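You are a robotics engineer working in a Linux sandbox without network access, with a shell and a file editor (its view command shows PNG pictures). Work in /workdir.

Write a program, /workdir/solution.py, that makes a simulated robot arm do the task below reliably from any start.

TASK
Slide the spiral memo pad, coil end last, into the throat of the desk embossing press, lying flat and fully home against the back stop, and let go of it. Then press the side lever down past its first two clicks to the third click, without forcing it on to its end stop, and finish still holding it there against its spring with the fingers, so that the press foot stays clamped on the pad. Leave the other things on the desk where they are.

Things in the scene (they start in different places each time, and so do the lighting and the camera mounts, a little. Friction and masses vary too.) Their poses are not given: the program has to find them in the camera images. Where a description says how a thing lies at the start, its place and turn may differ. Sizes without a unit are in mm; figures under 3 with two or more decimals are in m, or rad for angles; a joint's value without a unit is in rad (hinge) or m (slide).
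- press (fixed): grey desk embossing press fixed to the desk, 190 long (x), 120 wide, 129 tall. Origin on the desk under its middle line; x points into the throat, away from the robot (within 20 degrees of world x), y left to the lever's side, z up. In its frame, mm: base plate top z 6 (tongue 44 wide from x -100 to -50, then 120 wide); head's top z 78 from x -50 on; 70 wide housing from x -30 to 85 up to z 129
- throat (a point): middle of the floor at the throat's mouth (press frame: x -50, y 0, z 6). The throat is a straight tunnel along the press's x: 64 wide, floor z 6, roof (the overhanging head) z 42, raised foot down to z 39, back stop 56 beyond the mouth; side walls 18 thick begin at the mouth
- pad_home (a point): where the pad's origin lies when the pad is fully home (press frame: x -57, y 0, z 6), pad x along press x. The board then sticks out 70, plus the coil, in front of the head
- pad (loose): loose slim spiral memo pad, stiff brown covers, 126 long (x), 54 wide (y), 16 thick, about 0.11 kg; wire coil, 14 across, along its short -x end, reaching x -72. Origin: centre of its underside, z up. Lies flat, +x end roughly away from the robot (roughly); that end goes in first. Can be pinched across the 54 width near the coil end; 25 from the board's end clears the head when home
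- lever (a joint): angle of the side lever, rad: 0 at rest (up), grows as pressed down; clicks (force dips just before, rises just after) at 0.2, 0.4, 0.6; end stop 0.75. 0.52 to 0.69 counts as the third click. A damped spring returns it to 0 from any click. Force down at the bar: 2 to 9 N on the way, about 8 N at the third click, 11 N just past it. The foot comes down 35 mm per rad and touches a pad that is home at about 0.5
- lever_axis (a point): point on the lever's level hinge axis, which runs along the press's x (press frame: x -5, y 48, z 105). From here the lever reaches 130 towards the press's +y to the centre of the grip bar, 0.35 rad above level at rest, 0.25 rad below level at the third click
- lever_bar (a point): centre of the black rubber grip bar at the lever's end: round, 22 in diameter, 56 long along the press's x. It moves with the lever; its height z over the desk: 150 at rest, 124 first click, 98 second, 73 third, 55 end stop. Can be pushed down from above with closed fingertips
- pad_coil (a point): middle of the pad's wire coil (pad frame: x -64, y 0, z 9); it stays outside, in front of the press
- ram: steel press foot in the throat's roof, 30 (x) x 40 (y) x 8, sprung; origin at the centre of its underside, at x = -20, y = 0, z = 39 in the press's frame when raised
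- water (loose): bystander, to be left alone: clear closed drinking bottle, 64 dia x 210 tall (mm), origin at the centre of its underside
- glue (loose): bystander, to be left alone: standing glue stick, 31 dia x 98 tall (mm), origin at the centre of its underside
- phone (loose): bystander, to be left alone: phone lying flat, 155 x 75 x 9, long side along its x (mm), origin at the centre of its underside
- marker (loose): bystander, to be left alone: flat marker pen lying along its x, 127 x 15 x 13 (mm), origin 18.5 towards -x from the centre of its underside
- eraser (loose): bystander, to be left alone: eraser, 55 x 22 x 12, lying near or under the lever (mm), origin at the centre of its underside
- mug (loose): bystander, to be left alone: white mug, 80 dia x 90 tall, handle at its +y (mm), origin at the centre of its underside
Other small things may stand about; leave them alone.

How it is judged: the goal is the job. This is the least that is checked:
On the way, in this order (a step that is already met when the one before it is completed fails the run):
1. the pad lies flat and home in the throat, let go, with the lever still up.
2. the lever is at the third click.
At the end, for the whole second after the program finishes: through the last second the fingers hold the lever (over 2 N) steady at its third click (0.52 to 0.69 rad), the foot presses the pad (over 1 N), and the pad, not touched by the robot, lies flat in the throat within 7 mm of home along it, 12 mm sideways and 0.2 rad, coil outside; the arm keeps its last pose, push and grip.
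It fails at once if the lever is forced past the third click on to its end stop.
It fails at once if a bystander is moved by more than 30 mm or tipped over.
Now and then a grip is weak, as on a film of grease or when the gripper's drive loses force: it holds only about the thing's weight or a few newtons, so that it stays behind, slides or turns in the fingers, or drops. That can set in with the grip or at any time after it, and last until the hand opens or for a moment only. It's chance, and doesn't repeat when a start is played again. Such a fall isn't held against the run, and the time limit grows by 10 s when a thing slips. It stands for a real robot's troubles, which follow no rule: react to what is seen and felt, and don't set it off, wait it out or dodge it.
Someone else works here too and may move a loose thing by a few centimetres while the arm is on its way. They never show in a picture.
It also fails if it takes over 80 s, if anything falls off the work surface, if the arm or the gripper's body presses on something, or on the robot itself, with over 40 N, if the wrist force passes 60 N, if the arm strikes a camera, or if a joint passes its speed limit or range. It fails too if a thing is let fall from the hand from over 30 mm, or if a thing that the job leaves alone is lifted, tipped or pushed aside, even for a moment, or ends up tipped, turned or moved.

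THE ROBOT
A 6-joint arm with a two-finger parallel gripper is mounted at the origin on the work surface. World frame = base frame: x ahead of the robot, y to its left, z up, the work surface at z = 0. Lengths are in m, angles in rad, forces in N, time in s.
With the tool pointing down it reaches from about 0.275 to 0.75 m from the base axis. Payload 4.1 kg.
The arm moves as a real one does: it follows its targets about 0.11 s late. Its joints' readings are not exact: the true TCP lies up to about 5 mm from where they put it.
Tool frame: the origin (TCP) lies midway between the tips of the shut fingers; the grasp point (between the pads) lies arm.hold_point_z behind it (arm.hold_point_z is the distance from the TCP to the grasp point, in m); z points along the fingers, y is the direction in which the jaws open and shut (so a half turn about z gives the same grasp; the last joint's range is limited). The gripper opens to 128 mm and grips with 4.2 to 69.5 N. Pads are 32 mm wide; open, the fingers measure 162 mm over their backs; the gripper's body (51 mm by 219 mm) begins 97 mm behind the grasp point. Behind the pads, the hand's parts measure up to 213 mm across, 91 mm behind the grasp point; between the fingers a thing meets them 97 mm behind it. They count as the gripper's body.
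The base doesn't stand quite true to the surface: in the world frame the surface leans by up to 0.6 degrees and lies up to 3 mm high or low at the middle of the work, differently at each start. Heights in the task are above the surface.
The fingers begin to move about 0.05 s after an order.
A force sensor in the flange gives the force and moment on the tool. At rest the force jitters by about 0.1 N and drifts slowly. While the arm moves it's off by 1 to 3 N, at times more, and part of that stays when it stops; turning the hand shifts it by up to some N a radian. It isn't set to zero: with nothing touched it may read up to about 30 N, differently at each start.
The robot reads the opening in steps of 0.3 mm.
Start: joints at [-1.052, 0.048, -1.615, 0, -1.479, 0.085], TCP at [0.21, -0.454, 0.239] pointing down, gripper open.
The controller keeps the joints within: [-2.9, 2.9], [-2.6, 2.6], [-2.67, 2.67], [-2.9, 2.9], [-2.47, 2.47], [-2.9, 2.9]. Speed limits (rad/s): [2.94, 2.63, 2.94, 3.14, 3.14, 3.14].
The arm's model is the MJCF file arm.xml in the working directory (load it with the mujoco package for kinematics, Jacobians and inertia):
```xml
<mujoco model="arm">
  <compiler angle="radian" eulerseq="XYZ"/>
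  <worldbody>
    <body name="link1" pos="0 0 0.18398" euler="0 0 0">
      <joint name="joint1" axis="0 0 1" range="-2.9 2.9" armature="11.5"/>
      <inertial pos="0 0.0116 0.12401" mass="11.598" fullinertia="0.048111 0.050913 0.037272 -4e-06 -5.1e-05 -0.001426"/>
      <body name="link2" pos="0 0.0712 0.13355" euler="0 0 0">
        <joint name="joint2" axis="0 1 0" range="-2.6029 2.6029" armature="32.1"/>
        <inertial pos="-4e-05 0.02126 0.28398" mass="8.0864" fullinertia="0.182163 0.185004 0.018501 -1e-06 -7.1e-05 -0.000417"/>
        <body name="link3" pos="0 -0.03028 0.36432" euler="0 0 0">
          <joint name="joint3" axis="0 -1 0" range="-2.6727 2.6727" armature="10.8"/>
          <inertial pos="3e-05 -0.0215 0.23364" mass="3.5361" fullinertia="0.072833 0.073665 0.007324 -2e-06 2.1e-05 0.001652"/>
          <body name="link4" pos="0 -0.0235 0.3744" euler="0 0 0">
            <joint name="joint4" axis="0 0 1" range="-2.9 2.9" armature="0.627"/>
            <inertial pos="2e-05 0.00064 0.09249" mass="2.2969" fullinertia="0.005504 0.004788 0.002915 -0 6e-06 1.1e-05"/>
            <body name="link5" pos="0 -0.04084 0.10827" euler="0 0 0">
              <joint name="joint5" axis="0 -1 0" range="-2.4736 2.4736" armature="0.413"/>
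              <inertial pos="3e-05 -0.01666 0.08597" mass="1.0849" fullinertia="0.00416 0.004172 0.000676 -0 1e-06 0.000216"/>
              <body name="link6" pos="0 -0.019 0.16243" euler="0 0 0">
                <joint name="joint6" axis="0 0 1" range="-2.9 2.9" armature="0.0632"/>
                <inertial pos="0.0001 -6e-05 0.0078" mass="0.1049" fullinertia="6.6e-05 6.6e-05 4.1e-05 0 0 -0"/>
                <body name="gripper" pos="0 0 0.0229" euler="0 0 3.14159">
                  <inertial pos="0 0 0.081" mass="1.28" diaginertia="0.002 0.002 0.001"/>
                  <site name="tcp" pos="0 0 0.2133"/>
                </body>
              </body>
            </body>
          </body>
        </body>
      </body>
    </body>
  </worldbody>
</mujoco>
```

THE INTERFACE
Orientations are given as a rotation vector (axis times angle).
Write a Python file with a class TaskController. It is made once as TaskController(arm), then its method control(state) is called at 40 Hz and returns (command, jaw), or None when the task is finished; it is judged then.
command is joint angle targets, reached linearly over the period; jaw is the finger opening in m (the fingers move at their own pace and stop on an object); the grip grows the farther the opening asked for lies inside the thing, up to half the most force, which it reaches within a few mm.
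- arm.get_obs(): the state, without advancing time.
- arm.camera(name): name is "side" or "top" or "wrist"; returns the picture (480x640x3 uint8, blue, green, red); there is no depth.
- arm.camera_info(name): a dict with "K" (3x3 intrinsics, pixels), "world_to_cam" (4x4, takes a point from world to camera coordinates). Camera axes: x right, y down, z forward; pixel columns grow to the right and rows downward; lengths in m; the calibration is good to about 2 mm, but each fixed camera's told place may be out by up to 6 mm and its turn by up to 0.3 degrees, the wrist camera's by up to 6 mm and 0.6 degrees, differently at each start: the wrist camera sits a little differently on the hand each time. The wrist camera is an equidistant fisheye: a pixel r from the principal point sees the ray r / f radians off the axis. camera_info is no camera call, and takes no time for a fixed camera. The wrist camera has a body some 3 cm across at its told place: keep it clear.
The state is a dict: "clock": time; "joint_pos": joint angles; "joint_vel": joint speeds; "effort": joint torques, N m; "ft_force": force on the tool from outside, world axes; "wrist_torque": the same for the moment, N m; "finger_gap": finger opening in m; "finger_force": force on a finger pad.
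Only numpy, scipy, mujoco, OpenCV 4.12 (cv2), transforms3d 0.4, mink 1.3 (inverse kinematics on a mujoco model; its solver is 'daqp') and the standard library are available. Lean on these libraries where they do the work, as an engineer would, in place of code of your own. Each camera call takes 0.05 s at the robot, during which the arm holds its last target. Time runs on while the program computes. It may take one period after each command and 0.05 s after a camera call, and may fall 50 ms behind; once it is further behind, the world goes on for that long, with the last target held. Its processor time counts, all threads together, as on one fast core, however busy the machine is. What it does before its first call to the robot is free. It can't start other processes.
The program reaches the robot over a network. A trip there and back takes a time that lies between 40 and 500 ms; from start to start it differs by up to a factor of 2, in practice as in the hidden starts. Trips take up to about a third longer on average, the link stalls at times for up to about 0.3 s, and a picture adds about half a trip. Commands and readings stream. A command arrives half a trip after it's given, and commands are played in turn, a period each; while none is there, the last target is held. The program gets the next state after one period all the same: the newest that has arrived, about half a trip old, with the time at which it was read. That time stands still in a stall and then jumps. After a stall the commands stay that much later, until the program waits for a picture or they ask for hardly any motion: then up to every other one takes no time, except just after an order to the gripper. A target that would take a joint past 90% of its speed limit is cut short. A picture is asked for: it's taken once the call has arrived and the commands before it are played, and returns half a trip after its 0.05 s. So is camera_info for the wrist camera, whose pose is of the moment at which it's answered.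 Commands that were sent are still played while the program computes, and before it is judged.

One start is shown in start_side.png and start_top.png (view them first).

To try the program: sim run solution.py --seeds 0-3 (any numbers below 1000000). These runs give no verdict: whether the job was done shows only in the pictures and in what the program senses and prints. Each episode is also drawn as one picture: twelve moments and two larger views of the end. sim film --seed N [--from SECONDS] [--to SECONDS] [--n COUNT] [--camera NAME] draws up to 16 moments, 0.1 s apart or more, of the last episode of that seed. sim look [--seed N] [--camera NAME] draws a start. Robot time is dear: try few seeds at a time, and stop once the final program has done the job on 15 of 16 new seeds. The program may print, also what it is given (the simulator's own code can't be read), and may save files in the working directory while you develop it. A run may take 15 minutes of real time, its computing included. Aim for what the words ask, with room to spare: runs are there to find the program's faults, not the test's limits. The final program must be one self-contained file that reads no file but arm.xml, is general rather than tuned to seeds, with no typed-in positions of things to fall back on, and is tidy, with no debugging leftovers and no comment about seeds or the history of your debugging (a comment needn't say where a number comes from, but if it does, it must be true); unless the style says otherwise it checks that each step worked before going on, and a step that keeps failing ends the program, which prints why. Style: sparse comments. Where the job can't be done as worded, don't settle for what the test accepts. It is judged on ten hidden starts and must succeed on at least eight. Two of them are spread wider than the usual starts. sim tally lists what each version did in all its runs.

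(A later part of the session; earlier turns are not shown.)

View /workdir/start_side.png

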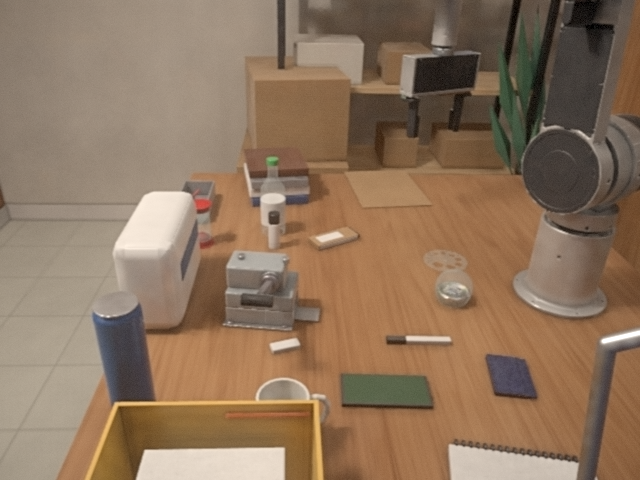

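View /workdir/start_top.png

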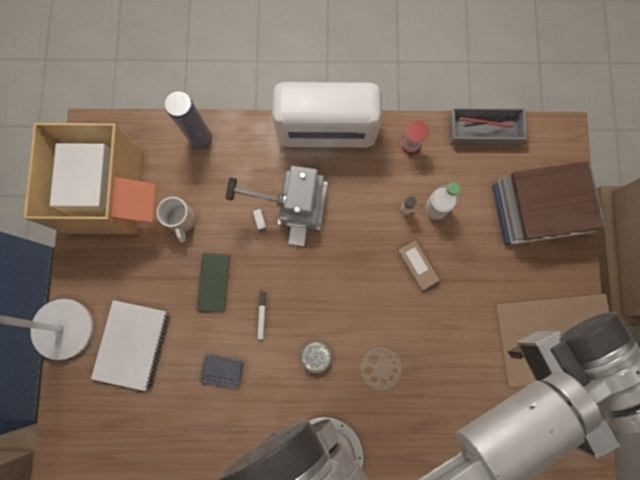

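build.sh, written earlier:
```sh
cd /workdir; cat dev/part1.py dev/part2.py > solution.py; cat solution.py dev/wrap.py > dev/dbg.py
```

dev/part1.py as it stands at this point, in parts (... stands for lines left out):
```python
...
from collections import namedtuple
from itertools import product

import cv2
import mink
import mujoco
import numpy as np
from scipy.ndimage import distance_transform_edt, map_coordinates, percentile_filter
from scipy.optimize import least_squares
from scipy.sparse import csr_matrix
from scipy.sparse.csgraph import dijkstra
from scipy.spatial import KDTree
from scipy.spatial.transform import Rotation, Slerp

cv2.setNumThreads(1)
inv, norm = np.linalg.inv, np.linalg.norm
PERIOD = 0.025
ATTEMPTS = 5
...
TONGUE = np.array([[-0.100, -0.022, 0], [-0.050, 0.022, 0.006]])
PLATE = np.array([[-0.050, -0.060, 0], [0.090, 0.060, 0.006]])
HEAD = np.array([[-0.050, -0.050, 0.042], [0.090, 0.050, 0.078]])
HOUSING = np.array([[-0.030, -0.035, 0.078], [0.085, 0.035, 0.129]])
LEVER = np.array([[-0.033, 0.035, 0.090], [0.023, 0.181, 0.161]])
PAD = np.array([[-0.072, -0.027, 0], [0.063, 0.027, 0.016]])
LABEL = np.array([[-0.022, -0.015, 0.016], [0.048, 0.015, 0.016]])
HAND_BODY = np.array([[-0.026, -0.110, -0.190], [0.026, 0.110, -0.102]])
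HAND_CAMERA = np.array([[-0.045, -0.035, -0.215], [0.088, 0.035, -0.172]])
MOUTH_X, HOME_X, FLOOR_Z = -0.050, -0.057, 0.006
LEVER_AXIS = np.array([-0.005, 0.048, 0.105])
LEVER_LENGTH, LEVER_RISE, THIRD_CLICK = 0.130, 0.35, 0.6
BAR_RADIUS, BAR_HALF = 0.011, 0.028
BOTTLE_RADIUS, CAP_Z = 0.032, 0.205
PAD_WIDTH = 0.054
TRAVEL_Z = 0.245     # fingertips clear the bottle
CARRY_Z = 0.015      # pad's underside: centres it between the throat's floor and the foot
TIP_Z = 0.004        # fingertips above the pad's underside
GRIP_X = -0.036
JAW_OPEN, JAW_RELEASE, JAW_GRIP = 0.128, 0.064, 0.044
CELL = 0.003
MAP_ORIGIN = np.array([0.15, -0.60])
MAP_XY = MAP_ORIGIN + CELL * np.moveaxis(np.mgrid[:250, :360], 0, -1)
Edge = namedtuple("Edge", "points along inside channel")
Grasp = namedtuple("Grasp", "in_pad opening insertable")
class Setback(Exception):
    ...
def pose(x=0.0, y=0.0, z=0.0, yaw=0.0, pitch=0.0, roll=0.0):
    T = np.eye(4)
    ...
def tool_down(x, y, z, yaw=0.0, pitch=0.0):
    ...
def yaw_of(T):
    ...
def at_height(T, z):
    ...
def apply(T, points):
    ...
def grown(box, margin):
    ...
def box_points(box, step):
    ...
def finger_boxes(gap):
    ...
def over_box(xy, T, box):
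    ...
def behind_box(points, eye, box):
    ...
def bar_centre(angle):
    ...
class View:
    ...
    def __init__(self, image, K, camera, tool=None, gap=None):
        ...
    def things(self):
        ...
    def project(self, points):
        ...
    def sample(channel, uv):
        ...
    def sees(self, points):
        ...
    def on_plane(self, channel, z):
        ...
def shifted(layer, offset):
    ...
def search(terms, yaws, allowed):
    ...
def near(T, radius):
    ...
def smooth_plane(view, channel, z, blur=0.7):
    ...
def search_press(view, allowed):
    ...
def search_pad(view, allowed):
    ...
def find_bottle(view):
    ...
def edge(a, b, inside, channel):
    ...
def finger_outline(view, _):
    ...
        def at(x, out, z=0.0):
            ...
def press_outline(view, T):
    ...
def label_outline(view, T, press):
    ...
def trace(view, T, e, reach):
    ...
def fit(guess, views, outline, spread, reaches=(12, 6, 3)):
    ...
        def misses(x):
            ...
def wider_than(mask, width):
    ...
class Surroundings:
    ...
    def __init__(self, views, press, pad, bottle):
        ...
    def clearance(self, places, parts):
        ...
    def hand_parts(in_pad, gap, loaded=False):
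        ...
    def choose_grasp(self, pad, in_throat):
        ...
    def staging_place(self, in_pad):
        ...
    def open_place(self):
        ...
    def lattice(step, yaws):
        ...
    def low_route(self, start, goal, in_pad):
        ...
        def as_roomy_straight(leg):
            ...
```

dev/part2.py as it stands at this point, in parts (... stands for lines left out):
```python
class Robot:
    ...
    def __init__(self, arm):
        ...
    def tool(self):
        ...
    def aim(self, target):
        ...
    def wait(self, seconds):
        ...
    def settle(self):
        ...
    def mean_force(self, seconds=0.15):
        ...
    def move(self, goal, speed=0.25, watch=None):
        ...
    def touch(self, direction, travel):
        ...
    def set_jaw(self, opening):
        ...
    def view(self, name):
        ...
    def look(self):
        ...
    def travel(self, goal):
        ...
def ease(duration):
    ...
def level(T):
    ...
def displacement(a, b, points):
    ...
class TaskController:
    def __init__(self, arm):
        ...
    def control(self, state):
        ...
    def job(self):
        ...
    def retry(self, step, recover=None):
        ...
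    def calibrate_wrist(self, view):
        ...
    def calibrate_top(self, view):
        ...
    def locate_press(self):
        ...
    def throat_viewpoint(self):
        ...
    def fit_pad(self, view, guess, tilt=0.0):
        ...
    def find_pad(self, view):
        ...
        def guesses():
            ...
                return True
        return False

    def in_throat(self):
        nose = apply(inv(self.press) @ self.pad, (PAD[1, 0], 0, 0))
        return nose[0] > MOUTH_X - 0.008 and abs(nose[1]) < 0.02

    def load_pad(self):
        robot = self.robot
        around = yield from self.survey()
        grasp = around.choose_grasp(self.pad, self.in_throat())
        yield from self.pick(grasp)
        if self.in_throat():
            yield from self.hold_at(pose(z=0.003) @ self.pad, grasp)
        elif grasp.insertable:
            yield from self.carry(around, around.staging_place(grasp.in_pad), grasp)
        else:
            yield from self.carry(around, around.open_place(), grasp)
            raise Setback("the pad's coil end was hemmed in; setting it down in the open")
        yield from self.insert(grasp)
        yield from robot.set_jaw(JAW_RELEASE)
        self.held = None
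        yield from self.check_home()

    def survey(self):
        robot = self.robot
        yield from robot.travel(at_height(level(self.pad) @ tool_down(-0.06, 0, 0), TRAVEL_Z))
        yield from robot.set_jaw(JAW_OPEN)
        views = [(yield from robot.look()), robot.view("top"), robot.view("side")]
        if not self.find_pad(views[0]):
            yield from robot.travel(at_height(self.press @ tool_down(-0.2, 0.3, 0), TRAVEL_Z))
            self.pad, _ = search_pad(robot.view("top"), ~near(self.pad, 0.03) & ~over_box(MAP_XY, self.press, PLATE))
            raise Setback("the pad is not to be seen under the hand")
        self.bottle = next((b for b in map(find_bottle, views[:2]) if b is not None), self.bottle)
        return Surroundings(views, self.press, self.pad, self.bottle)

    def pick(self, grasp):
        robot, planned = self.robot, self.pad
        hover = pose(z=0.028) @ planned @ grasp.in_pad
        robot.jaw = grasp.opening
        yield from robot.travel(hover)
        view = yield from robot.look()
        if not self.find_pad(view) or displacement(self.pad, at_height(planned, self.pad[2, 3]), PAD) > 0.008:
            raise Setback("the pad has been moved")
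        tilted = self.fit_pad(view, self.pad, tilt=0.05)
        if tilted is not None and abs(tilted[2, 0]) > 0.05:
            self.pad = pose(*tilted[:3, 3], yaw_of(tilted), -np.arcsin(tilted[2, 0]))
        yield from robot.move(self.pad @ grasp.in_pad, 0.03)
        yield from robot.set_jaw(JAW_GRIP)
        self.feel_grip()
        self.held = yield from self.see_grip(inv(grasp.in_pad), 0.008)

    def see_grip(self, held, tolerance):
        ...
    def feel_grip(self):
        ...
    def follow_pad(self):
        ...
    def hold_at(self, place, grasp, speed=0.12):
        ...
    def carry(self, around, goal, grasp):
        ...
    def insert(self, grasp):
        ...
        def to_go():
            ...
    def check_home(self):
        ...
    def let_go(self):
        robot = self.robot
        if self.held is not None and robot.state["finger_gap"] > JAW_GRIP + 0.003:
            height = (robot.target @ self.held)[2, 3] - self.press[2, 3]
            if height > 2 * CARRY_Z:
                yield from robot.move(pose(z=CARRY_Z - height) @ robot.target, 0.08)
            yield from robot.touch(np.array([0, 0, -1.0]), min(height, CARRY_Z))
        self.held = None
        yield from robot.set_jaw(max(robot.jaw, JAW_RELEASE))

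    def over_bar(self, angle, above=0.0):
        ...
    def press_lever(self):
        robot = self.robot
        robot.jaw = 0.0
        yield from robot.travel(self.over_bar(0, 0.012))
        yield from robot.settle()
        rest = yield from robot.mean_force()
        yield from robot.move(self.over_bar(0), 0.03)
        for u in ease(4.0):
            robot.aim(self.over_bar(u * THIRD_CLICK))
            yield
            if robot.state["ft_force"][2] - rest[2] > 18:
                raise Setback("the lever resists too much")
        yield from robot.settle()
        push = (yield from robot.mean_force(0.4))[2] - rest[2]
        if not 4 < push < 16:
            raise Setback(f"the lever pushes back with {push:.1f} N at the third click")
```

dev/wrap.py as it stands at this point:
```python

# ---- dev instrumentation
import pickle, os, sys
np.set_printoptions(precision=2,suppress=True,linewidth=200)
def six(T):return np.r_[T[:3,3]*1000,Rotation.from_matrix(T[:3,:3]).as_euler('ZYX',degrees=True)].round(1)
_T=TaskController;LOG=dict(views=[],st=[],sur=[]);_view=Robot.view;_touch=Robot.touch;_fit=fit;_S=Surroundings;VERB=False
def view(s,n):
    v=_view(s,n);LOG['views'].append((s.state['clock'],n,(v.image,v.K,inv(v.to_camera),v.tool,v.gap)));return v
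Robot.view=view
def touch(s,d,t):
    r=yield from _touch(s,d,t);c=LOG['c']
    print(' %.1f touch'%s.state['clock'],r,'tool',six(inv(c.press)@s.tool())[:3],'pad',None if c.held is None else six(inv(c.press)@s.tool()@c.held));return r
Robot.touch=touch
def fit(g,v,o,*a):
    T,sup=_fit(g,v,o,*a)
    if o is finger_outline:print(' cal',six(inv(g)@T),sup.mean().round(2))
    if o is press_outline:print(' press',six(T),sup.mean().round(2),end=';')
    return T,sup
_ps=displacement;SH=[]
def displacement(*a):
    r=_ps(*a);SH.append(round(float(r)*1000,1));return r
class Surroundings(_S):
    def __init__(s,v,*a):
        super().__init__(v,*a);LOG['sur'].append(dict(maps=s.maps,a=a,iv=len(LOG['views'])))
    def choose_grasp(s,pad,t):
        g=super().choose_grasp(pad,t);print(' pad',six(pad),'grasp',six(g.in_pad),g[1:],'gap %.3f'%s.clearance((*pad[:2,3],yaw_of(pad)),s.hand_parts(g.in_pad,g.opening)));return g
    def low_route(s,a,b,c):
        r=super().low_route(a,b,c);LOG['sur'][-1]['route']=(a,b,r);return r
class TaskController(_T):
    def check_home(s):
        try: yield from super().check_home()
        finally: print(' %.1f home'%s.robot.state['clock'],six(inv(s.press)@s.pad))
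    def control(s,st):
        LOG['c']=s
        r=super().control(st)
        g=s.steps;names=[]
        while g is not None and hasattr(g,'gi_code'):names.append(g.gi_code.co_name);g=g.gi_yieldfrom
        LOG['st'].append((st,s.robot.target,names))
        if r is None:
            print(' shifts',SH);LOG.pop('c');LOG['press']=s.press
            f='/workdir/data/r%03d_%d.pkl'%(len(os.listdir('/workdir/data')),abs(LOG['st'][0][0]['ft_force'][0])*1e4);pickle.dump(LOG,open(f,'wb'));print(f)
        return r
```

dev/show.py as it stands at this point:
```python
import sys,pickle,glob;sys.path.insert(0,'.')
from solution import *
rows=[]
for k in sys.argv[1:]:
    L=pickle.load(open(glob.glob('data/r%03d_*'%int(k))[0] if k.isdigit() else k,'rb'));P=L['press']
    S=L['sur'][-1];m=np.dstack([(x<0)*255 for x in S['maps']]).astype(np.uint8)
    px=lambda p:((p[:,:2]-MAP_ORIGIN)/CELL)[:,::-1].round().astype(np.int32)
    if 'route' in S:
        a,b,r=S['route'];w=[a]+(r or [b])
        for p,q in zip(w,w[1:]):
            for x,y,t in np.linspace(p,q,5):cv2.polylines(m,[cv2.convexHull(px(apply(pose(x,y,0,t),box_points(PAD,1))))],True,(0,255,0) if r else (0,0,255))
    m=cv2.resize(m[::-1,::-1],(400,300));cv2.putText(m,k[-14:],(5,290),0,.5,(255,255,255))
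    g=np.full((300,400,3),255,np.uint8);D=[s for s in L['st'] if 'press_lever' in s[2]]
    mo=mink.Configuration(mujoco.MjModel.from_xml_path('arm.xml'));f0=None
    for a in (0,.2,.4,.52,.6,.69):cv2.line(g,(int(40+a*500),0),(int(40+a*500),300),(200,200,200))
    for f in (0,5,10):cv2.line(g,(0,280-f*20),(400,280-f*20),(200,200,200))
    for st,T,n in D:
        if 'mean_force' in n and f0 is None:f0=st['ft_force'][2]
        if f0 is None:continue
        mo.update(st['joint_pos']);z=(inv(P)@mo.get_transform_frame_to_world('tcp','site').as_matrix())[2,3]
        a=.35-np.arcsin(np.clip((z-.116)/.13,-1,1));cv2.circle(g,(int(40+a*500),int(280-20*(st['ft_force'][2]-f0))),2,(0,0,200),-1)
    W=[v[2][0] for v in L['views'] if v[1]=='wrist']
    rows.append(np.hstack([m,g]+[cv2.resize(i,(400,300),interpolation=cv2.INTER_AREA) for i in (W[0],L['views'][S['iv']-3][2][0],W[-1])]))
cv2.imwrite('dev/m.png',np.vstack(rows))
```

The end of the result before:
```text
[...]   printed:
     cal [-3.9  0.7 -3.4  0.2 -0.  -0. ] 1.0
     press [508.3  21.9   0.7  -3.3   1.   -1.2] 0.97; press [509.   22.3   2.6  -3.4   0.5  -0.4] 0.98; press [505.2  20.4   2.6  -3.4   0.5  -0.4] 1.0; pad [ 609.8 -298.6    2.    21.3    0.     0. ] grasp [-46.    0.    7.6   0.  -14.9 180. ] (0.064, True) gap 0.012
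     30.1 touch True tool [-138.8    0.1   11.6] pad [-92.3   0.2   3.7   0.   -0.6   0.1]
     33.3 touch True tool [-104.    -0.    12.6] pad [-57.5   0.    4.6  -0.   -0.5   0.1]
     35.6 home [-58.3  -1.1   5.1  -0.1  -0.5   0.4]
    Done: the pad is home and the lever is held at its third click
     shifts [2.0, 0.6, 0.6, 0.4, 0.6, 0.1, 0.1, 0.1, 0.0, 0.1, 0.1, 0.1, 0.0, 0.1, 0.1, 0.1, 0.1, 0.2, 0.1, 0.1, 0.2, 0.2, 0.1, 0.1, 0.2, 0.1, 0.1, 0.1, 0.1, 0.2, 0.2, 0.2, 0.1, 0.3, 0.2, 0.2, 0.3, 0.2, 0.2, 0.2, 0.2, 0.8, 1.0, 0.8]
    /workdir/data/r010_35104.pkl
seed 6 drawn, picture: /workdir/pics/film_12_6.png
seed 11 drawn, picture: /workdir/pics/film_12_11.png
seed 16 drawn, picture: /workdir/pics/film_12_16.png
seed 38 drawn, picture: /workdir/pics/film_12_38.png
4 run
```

```bash
cd /workdir; python -c "
import cv2,numpy as np
rows=[]
for s in (6,11,16,38):
    f=cv2.imread(f'pics/film_12_{s}.png');e=f[675:,600:];a=cv2.resize(cv2.imread(f'looks/top_{s}.png'),e.shape[1::-1],interpolation=cv2.INTER_AREA)
    rows.append(np.hstack([e,cv2.convertScaleAbs(cv2.absdiff(a,e),alpha=3),f[675:,:600]]))
cv2.imwrite('dev/m.png',np.vstack(rows))"; sim film --seed 16 --from 10 --to 26 --n 12 --camera wrist
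```

View /workdir/dev/m.png

```text
picture: /workdir/pics/part_0_16.png
```

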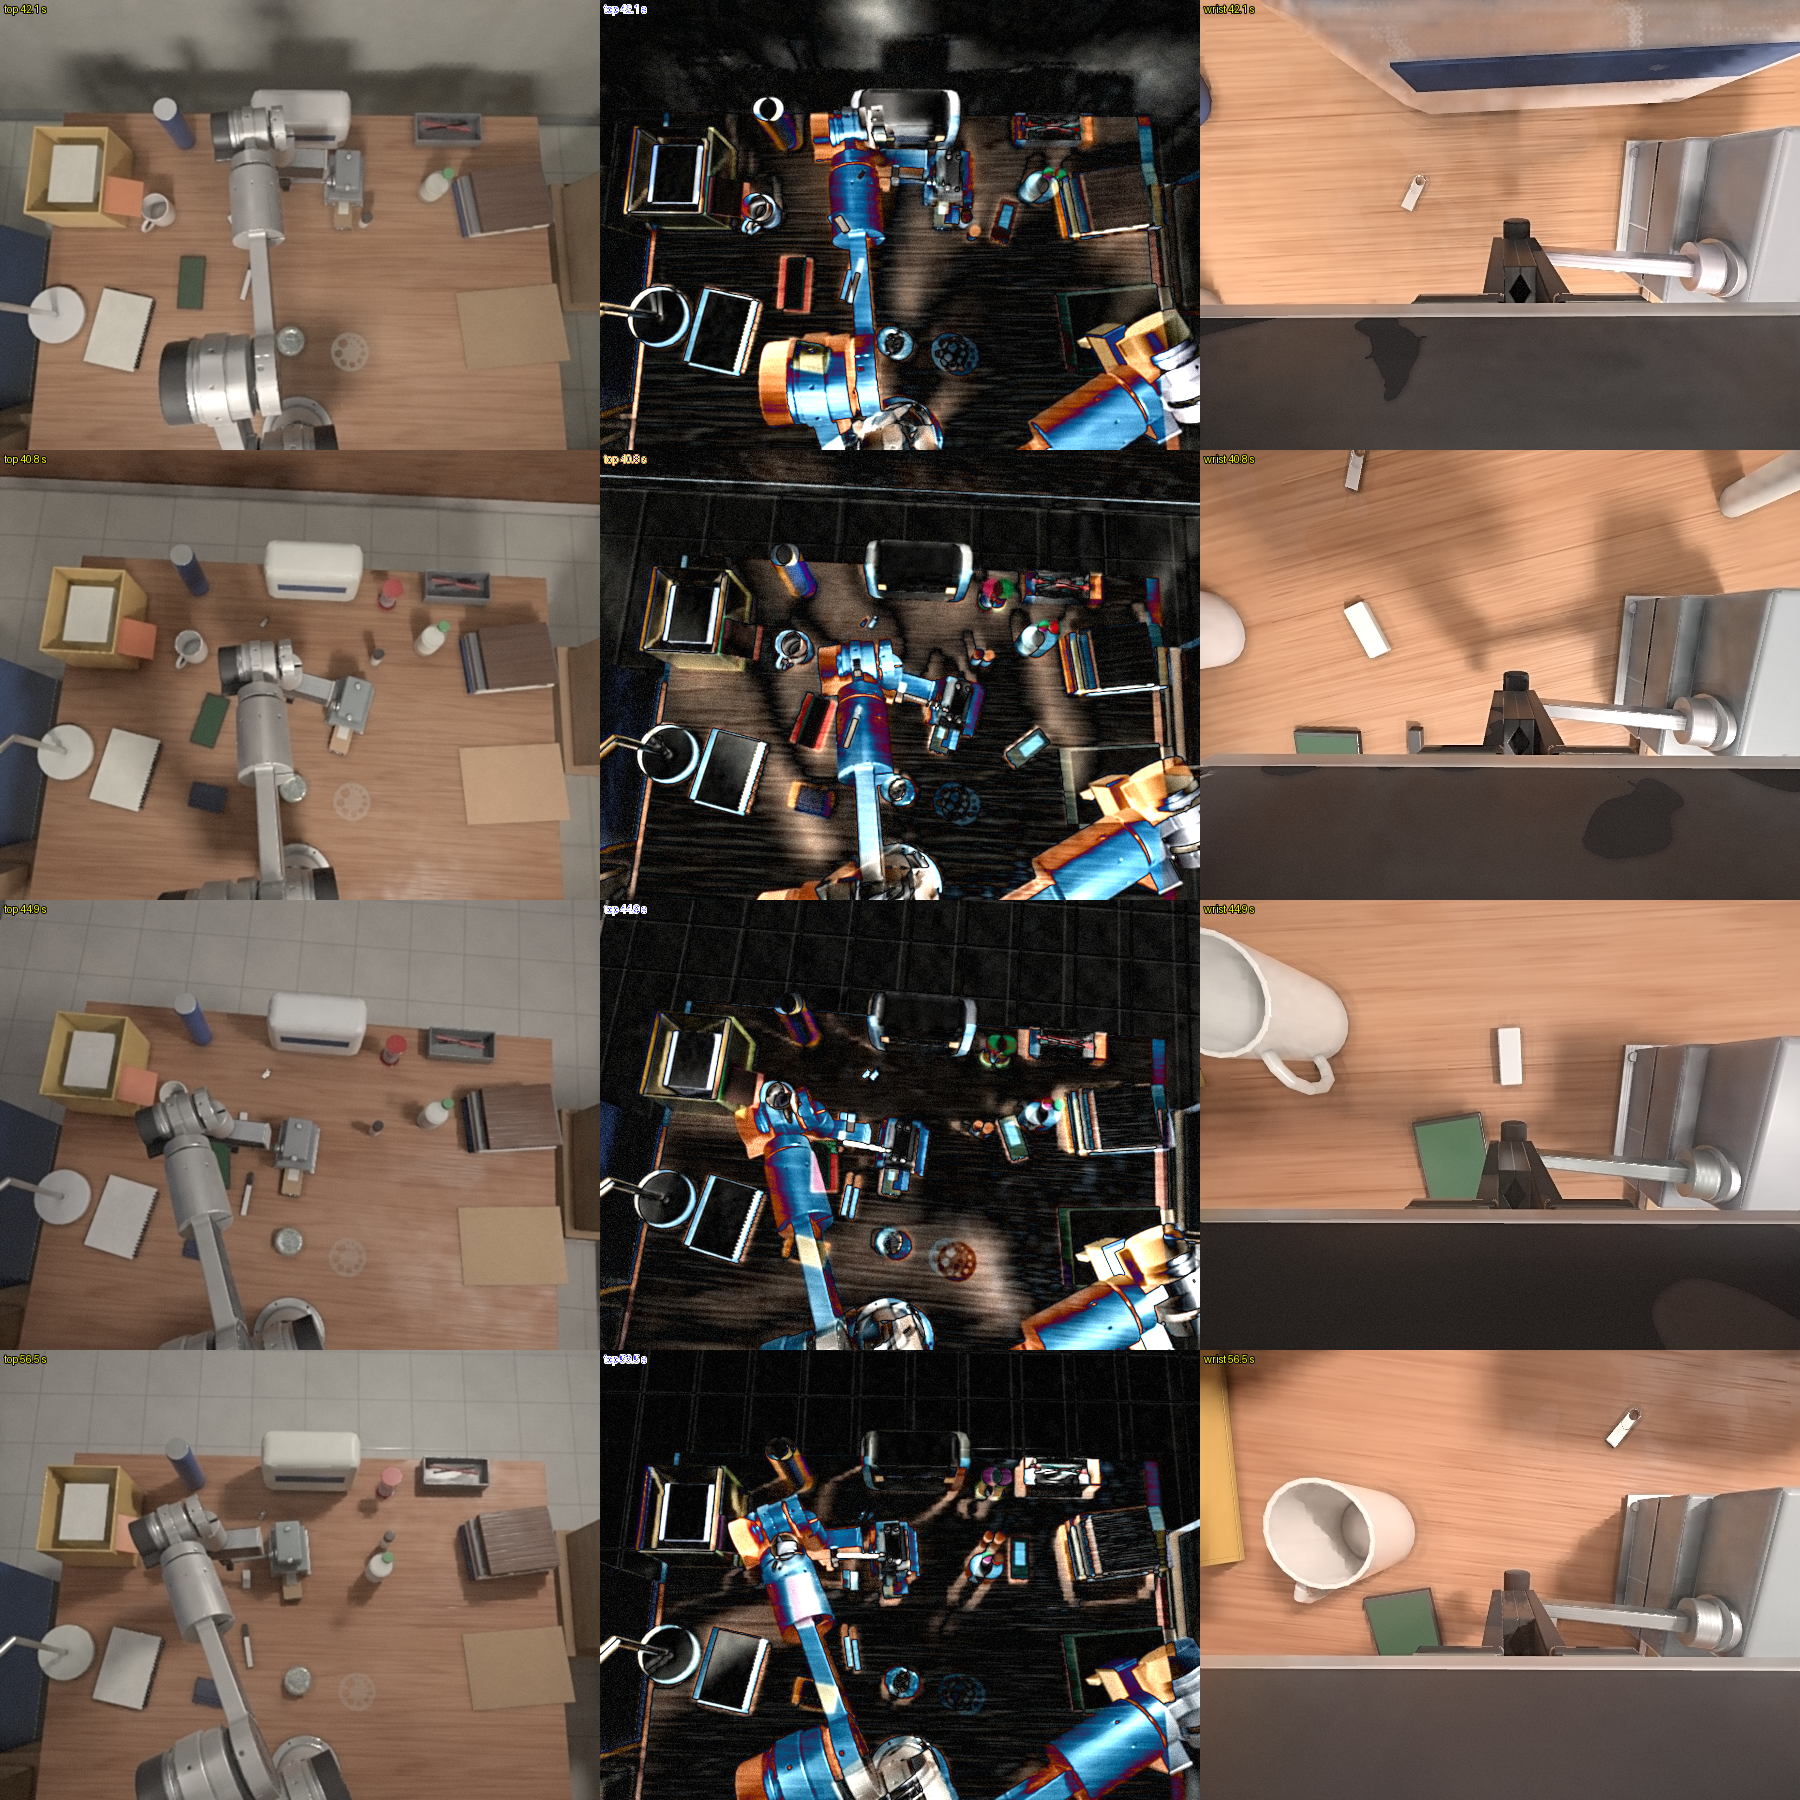

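```bash
cd /workdir; python - <<'E'
def rep(s,a,b):
    assert s.count(a)==1,a
    return s.replace(a,b)
s=open('dev/part1.py').read()
s=rep(s,"import distance_transform_edt, map_coordinates","import distance_transform_edt, gaussian_filter1d, map_coordinates")
s=rep(s,"from scipy.sparse import","from scipy.signal import find_peaks\nfrom scipy.sparse import")
open('dev/part1.py','w').write(s)
s=open('dev/part2.py').read()
a=s.index("    def load_pad");b=s.index("    def survey")
s=s[:a]+'''    def load_pad(self):
        around, grasp = yield from self.pick()
        if not grasp.insertable:  # the coil end is hemmed in: set the pad down in the open first
            yield from self.carry(around, around.open_place(), grasp)
            yield from self.robot.move(pose(z=0.005 - CARRY_Z) @ self.robot.target, 0.02, self.follow_pad)
            yield from self.let_go()
            around, grasp = yield from self.pick()
            if not grasp.insertable:
                raise Setback("the pad's coil end is still hemmed in")
        if self.in_throat():
            yield from self.hold_at(pose(z=0.003) @ self.pad, grasp)
        else:
            yield from self.carry(around, around.staging_place(grasp.in_pad), grasp)
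        yield from self.insert(grasp)
        yield from self.robot.set_jaw(JAW_RELEASE)
        self.held = None
        yield from self.check_home()

'''+s[b:]
s=rep(s,'''    def pick(self, grasp):
        robot, planned = self.robot, self.pad
''','''    def pick(self):
        around = yield from self.survey()
        robot, planned = self.robot, self.pad
        grasp = around.choose_grasp(planned, self.in_throat())
''')
s=rep(s,"inv(grasp.in_pad), 0.008)\n","inv(grasp.in_pad), 0.008)\n        return around, grasp\n")
s=rep(s,"min(height, CARRY_Z))","min(height, CARRY_Z) + 0.002)")
s=rep(s,'''        for u in ease(4.0):
            robot.aim(self.over_bar(u * THIRD_CLICK))
            yield
            if robot.state["ft_force"][2] - rest[2] > 18:
                raise Setback("the lever resists too much")
        yield from robot.settle()
        push = (yield from robot.mean_force(0.4))[2] - rest[2]
        if not 4 < push < 16:
            raise Setback(f"the lever pushes back with {push:.1f} N at the third click")
''','''        pushes = []
        for u in np.append(ease(4.0), np.ones(30)):
            robot.aim(self.over_bar(u * THIRD_CLICK))
            yield
            pushes.append(robot.state["ft_force"][2] - rest[2])
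            if pushes[-1] > 20:
                raise Setback("the lever resists too much")
        pushes = gaussian_filter1d(pushes, 1.5)
        clicks = len(find_peaks(-pushes, prominence=1.2)[0])
        if clicks < 3 or pushes[-1] < 4:
            raise Setback(f"felt {clicks} clicks and {pushes[-1]:.1f} N from the lever")
''')
open('dev/part2.py','w').write(s)
s=open('dev/wrap.py').read()
s=rep(s,"print(' shifts',SH);","print(' shifts',sorted(SH)[-5:]);s.robot.view('top');s.robot.view('wrist');")
s+='''_fp=find_peaks
def find_peaks(x,**k):
    r=_fp(x,**k);print(' clicks',r[1]['prominences'],'push %.1f'%-x[-1]);return r
'''
open('dev/wrap.py','w').write(s)
s=open('dev/show.py').read()
s=rep(s,"(W[0],L['views'][S['iv']-3][2][0],W[-1])","(cv2.convertScaleAbs(cv2.absdiff(L['views'][0][2][0],L['views'][-2][2][0]),alpha=3)[100:400,130:530],W[-2],W[-1])")
open('dev/show.py','w').write(s)
E
sh dev/build.sh; sim run dev/dbg.py --seeds 2,3,7,14,39,58 | grep -v drawn; python dev/show.py $(ls -t data/r* | head -6|sort)
```

View /workdir/dev/m.png

```text
seed 2: ran (44.5 s, 2.22 s of it while the program computed)
  peaks (forces smoothed over 0.04 s; joint_speed as a share of its limit): {'wrist_N': 13.04, 'joint_speed': 0.42}; upsets: ['pad was moved 19 mm at 10.9 s']
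  printed:
     cal [-4.6  2.7  0.3  0.4 -0.  -0. ] 0.98
     press [620.9  81.3  -5.9   3.9   0.5  -1.8] 0.89; press [621.7  83.2  -1.3   4.   -0.    0.1] 0.96; press [629.   89.8  -1.3   4.   -0.    0.1] 0.89; pad [ 564.4 -259.    -2.2   15.4    0.     0. ] grasp [-46.   0.   4.   0.   0. 180.] (0.1, True) gap 0.033
    12.2 s, load_pad, try 1: the pad has been moved
     pad [ 580.9 -267.9   -2.6   15.4    0.     0. ] grasp [-36.    0.    7.6   0.  -14.9 180. ] (0.1, True) gap 0.031
     28.8 touch True tool [-128.9   -0.    14.3] pad [-92.5   0.1   6.2   0.   -0.9  -0.6]
     32.1 touch True tool [-93.6  -0.   15.2] pad [-57.2   0.1   7.   -0.   -0.8  -0.6]
     34.5 home [-58.1  -1.1   5.5  -0.3   0.   -0.1]
     clicks [4.62 3.91 2.23] push 12.3
    Done: the pad is home and the lever is held at its third click
     shifts [0.8, 1.1, 1.1, 1.6, 18.5]
    /workdir/data/r014_3059.pkl
seed 3: ran (37.87 s, 1.86 s of it while the program computed)
  peaks (forces smoothed over 0.04 s; joint_speed as a share of its limit): {'wrist_N': 12.44, 'joint_speed': 0.38}; upsets: ['pad was moved 25 mm at 2.2 s']
  printed:
     cal [-0.2  1.3 -3.4 -0.1 -0.   0.1] 0.97
     press [622.6  -0.1  -5.4   3.4  -0.2  -0.9] 0.98; press [623.3   0.3  -2.5   3.3  -0.6  -0.1] 0.98; press [624.4   0.2  -2.5   3.3  -0.6  -0.1] 0.89; pad [ 466.8 -321.1   -1.    -7.8    0.     0. ] grasp [-36.   0.   4.   0.   0. 180.] (0.1, True) gap 0.100
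     22.1 touch True tool [-129.    -0.    11.6] pad [-92.5   0.1   7.4   0.1  -0.9  -0. ]
     25.5 touch True tool [-93.4   0.   12.6] pad [-56.9   0.1   8.4   0.1  -0.8  -0. ]
     27.9 home [-57.7  -0.1   9.8  -0.1   0.6   0.1]
     clicks [3.64 4.69 2.22] push 11.8
    Done: the pad is home and the lever is held at its third click
     shifts [0.7, 0.7, 0.8, 0.9, 1.0]
    /workdir/data/r012_27795.pkl
seed 7: ran (62.33 s, 1.92 s of it while the program computed)
  peaks (forces smoothed over 0.04 s; joint_speed as a share of its limit): {'wrist_N': 17.12, 'joint_speed': 0.53}
  printed:
     cal [-0.7 -0.2 -2.6 -0.2 -0.  -0. ] 0.74
     press [619.2  98.6  -0.6  -7.7   0.3  -0.5] 0.95; press [620.2  99.    2.   -7.7  -0.2   0.3] 0.97; press [619.5 102.1   2.   -7.7  -0.2   0.3] 0.78; pad [ 363.6 -284.8    1.    24.4    0.     0. ] grasp [-36.   0.   4.   0.   0. 180.] (0.1, True) gap 0.058
    16.0 s, load_pad, try 1: the pad has slipped in the fingers
     19.2 touch True tool [-231.9 -432.2    9.8] pad [-201.1 -412.9    5.4   32.3   -0.3   -0.7]
     pad [ 362.8 -284.9    0.9   24.5    0.     0. ] grasp [-36.   0.   4.   0.   0. 180.] (0.1, True) gap 0.058
    30.6 s, load_pad, try 2: the hand met something on its way
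     32.2 touch True tool [-177.8  -49.3   17.6] pad [-141.6  -47.2   13.     3.6   -0.3   -1. ]
     pad [470.7  80.    3.8 -22.2   0.    0. ] grasp [-24.   0.   4.   0.   0. 180.] (0.085, True) gap 0.032
     46.5 touch True tool [-117.    0.   11.] pad [-92.6   0.1   7.    0.1  -0.7   0.1]
     50.0 touch True tool [-81.1  -0.1  12. ] pad [-56.6  -0.1   8.    0.1  -0.6   0. ]
     52.4 home [-57.7  -0.9   8.2  -0.1   0.2  -0.3]
     clicks [4.35 3.85 2.38] push 13.0
    Done: the pad is home and the lever is held at its third click
     shifts [2.1, 2.2, 2.2, 2.3, 6.5]
    /workdir/data/r015_16216.pkl
seed 14: ran (38.23 s, 1.43 s of it while the program computed)
  peaks (forces smoothed over 0.04 s; joint_speed as a share of its limit): {'wrist_N': 12.7, 'joint_speed': 0.36}
  printed:
     cal [-2.9  2.6 -1.3 -0.  -0.   0. ] 1.0
     press [675.5  13.8  -2.   13.    0.7  -0.5] 0.98; press [675.8  14.1  -0.3  12.9   0.5  -0.1] 0.98; press [673.   23.6  -0.3  12.9   0.5  -0.1] 0.84; pad [ 560.5 -208.9    0.9    5.9    0.     0. ] grasp [-36.   0.   4.   0.   0. 180.] (0.1, True) gap 0.100
     22.2 touch True tool [-128.8   -0.     9.1] pad [-92.9   0.1   5.1  -0.    0.3   0.7]
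     25.2 touch True tool [-94.7   0.   10.1] pad [-58.8   0.1   6.1  -0.1   0.4   0.7]
     28.0 home [-58.7  -0.2   4.6  -0.   -0.5   0.1]
     clicks [4.22 3.47 1.71] push 10.6
    Done: the pad is home and the lever is held at its third click
     shifts [0.4, 0.5, 0.6, 1.1, 1.1]
    /workdir/data/r013_39967.pkl
seed 39: ran (39.53 s, 1.34 s of it while the program computed)
  peaks (forces smoothed over 0.04 s; joint_speed as a share of its limit): {'wrist_N': 13.41, 'joint_speed': 0.4}
  printed:
     cal [ 1.9  3.7 -1.1 -0.1 -0.  -0. ] 1.0
     press [648.7  -1.9  -1.6  -4.4   0.7   0. ] 0.98; press [649.3  -1.9   0.4  -4.6   0.3   0.5] 0.98; press [650.4   0.3   0.4  -4.6   0.3   0.5] 0.82; pad [ 536.4 -300.1   -2.3   -0.5    0.     0. ] grasp [-36.   0.   4.   0.   0. 180.] (0.1, True) gap 0.060
     23.4 touch True tool [-128.9   -0.     9.1] pad [-92.7   0.1   5.3   0.1   0.6   1.5]
     26.6 touch True tool [-94.4  -0.   10.1] pad [-58.2   0.1   6.3   0.1   0.7   1.5]
     29.4 home [-58.6  -0.7   4.7   0.2  -0.3  -0.5]
     clicks [3.93 3.33 2.48] push 12.2
    Done: the pad is home and the lever is held at its third click
     shifts [0.9, 1.0, 1.0, 1.1, 1.2]
    /workdir/data/r016_70999.pkl
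seed 58: ran (43.85 s, 1.87 s of it while the program computed)
  peaks (forces smoothed over 0.04 s; joint_speed as a share of its limit): {'wrist_N': 10.36, 'joint_speed': 0.46}; upsets: ['pad was moved 17 mm at 9.4 s']
  printed:
     cal [ 0.4  1.7  5.1 -0.7  0.  -0.1] 0.7
     press [594.8 105.6   2.   -8.6   1.   -0.4] 0.98; press [595.6 105.5   4.1  -8.7   0.4   0. ] 0.98; press [592.2 104.2   4.2  -8.7   0.4   0. ] 0.78; pad [ 525.7 -389.3    4.4  -24.2    0.     0. ] grasp [-36.   0.   4.   0.   0. 180.] (0.1, True) gap 0.037
     27.6 touch True tool [-129.     0.1   10.6] pad [-92.4   1.7   6.6  -1.2   1.2  -0.2]
     30.9 touch True tool [-94.5  -0.2  11.5] pad [-58.    1.4   7.6  -1.1   1.3  -0.2]
     33.7 home [-57.9   0.5   8.3  -0.9  -0.4  -0. ]
     clicks [1.44 3.4  4.76] push 5.3
    Done: the pad is home and the lever is held at its third click
     shifts [1.1, 1.6, 2.2, 2.4, 2.5]
    /workdir/data/r017_32230.pkl
6 run
```

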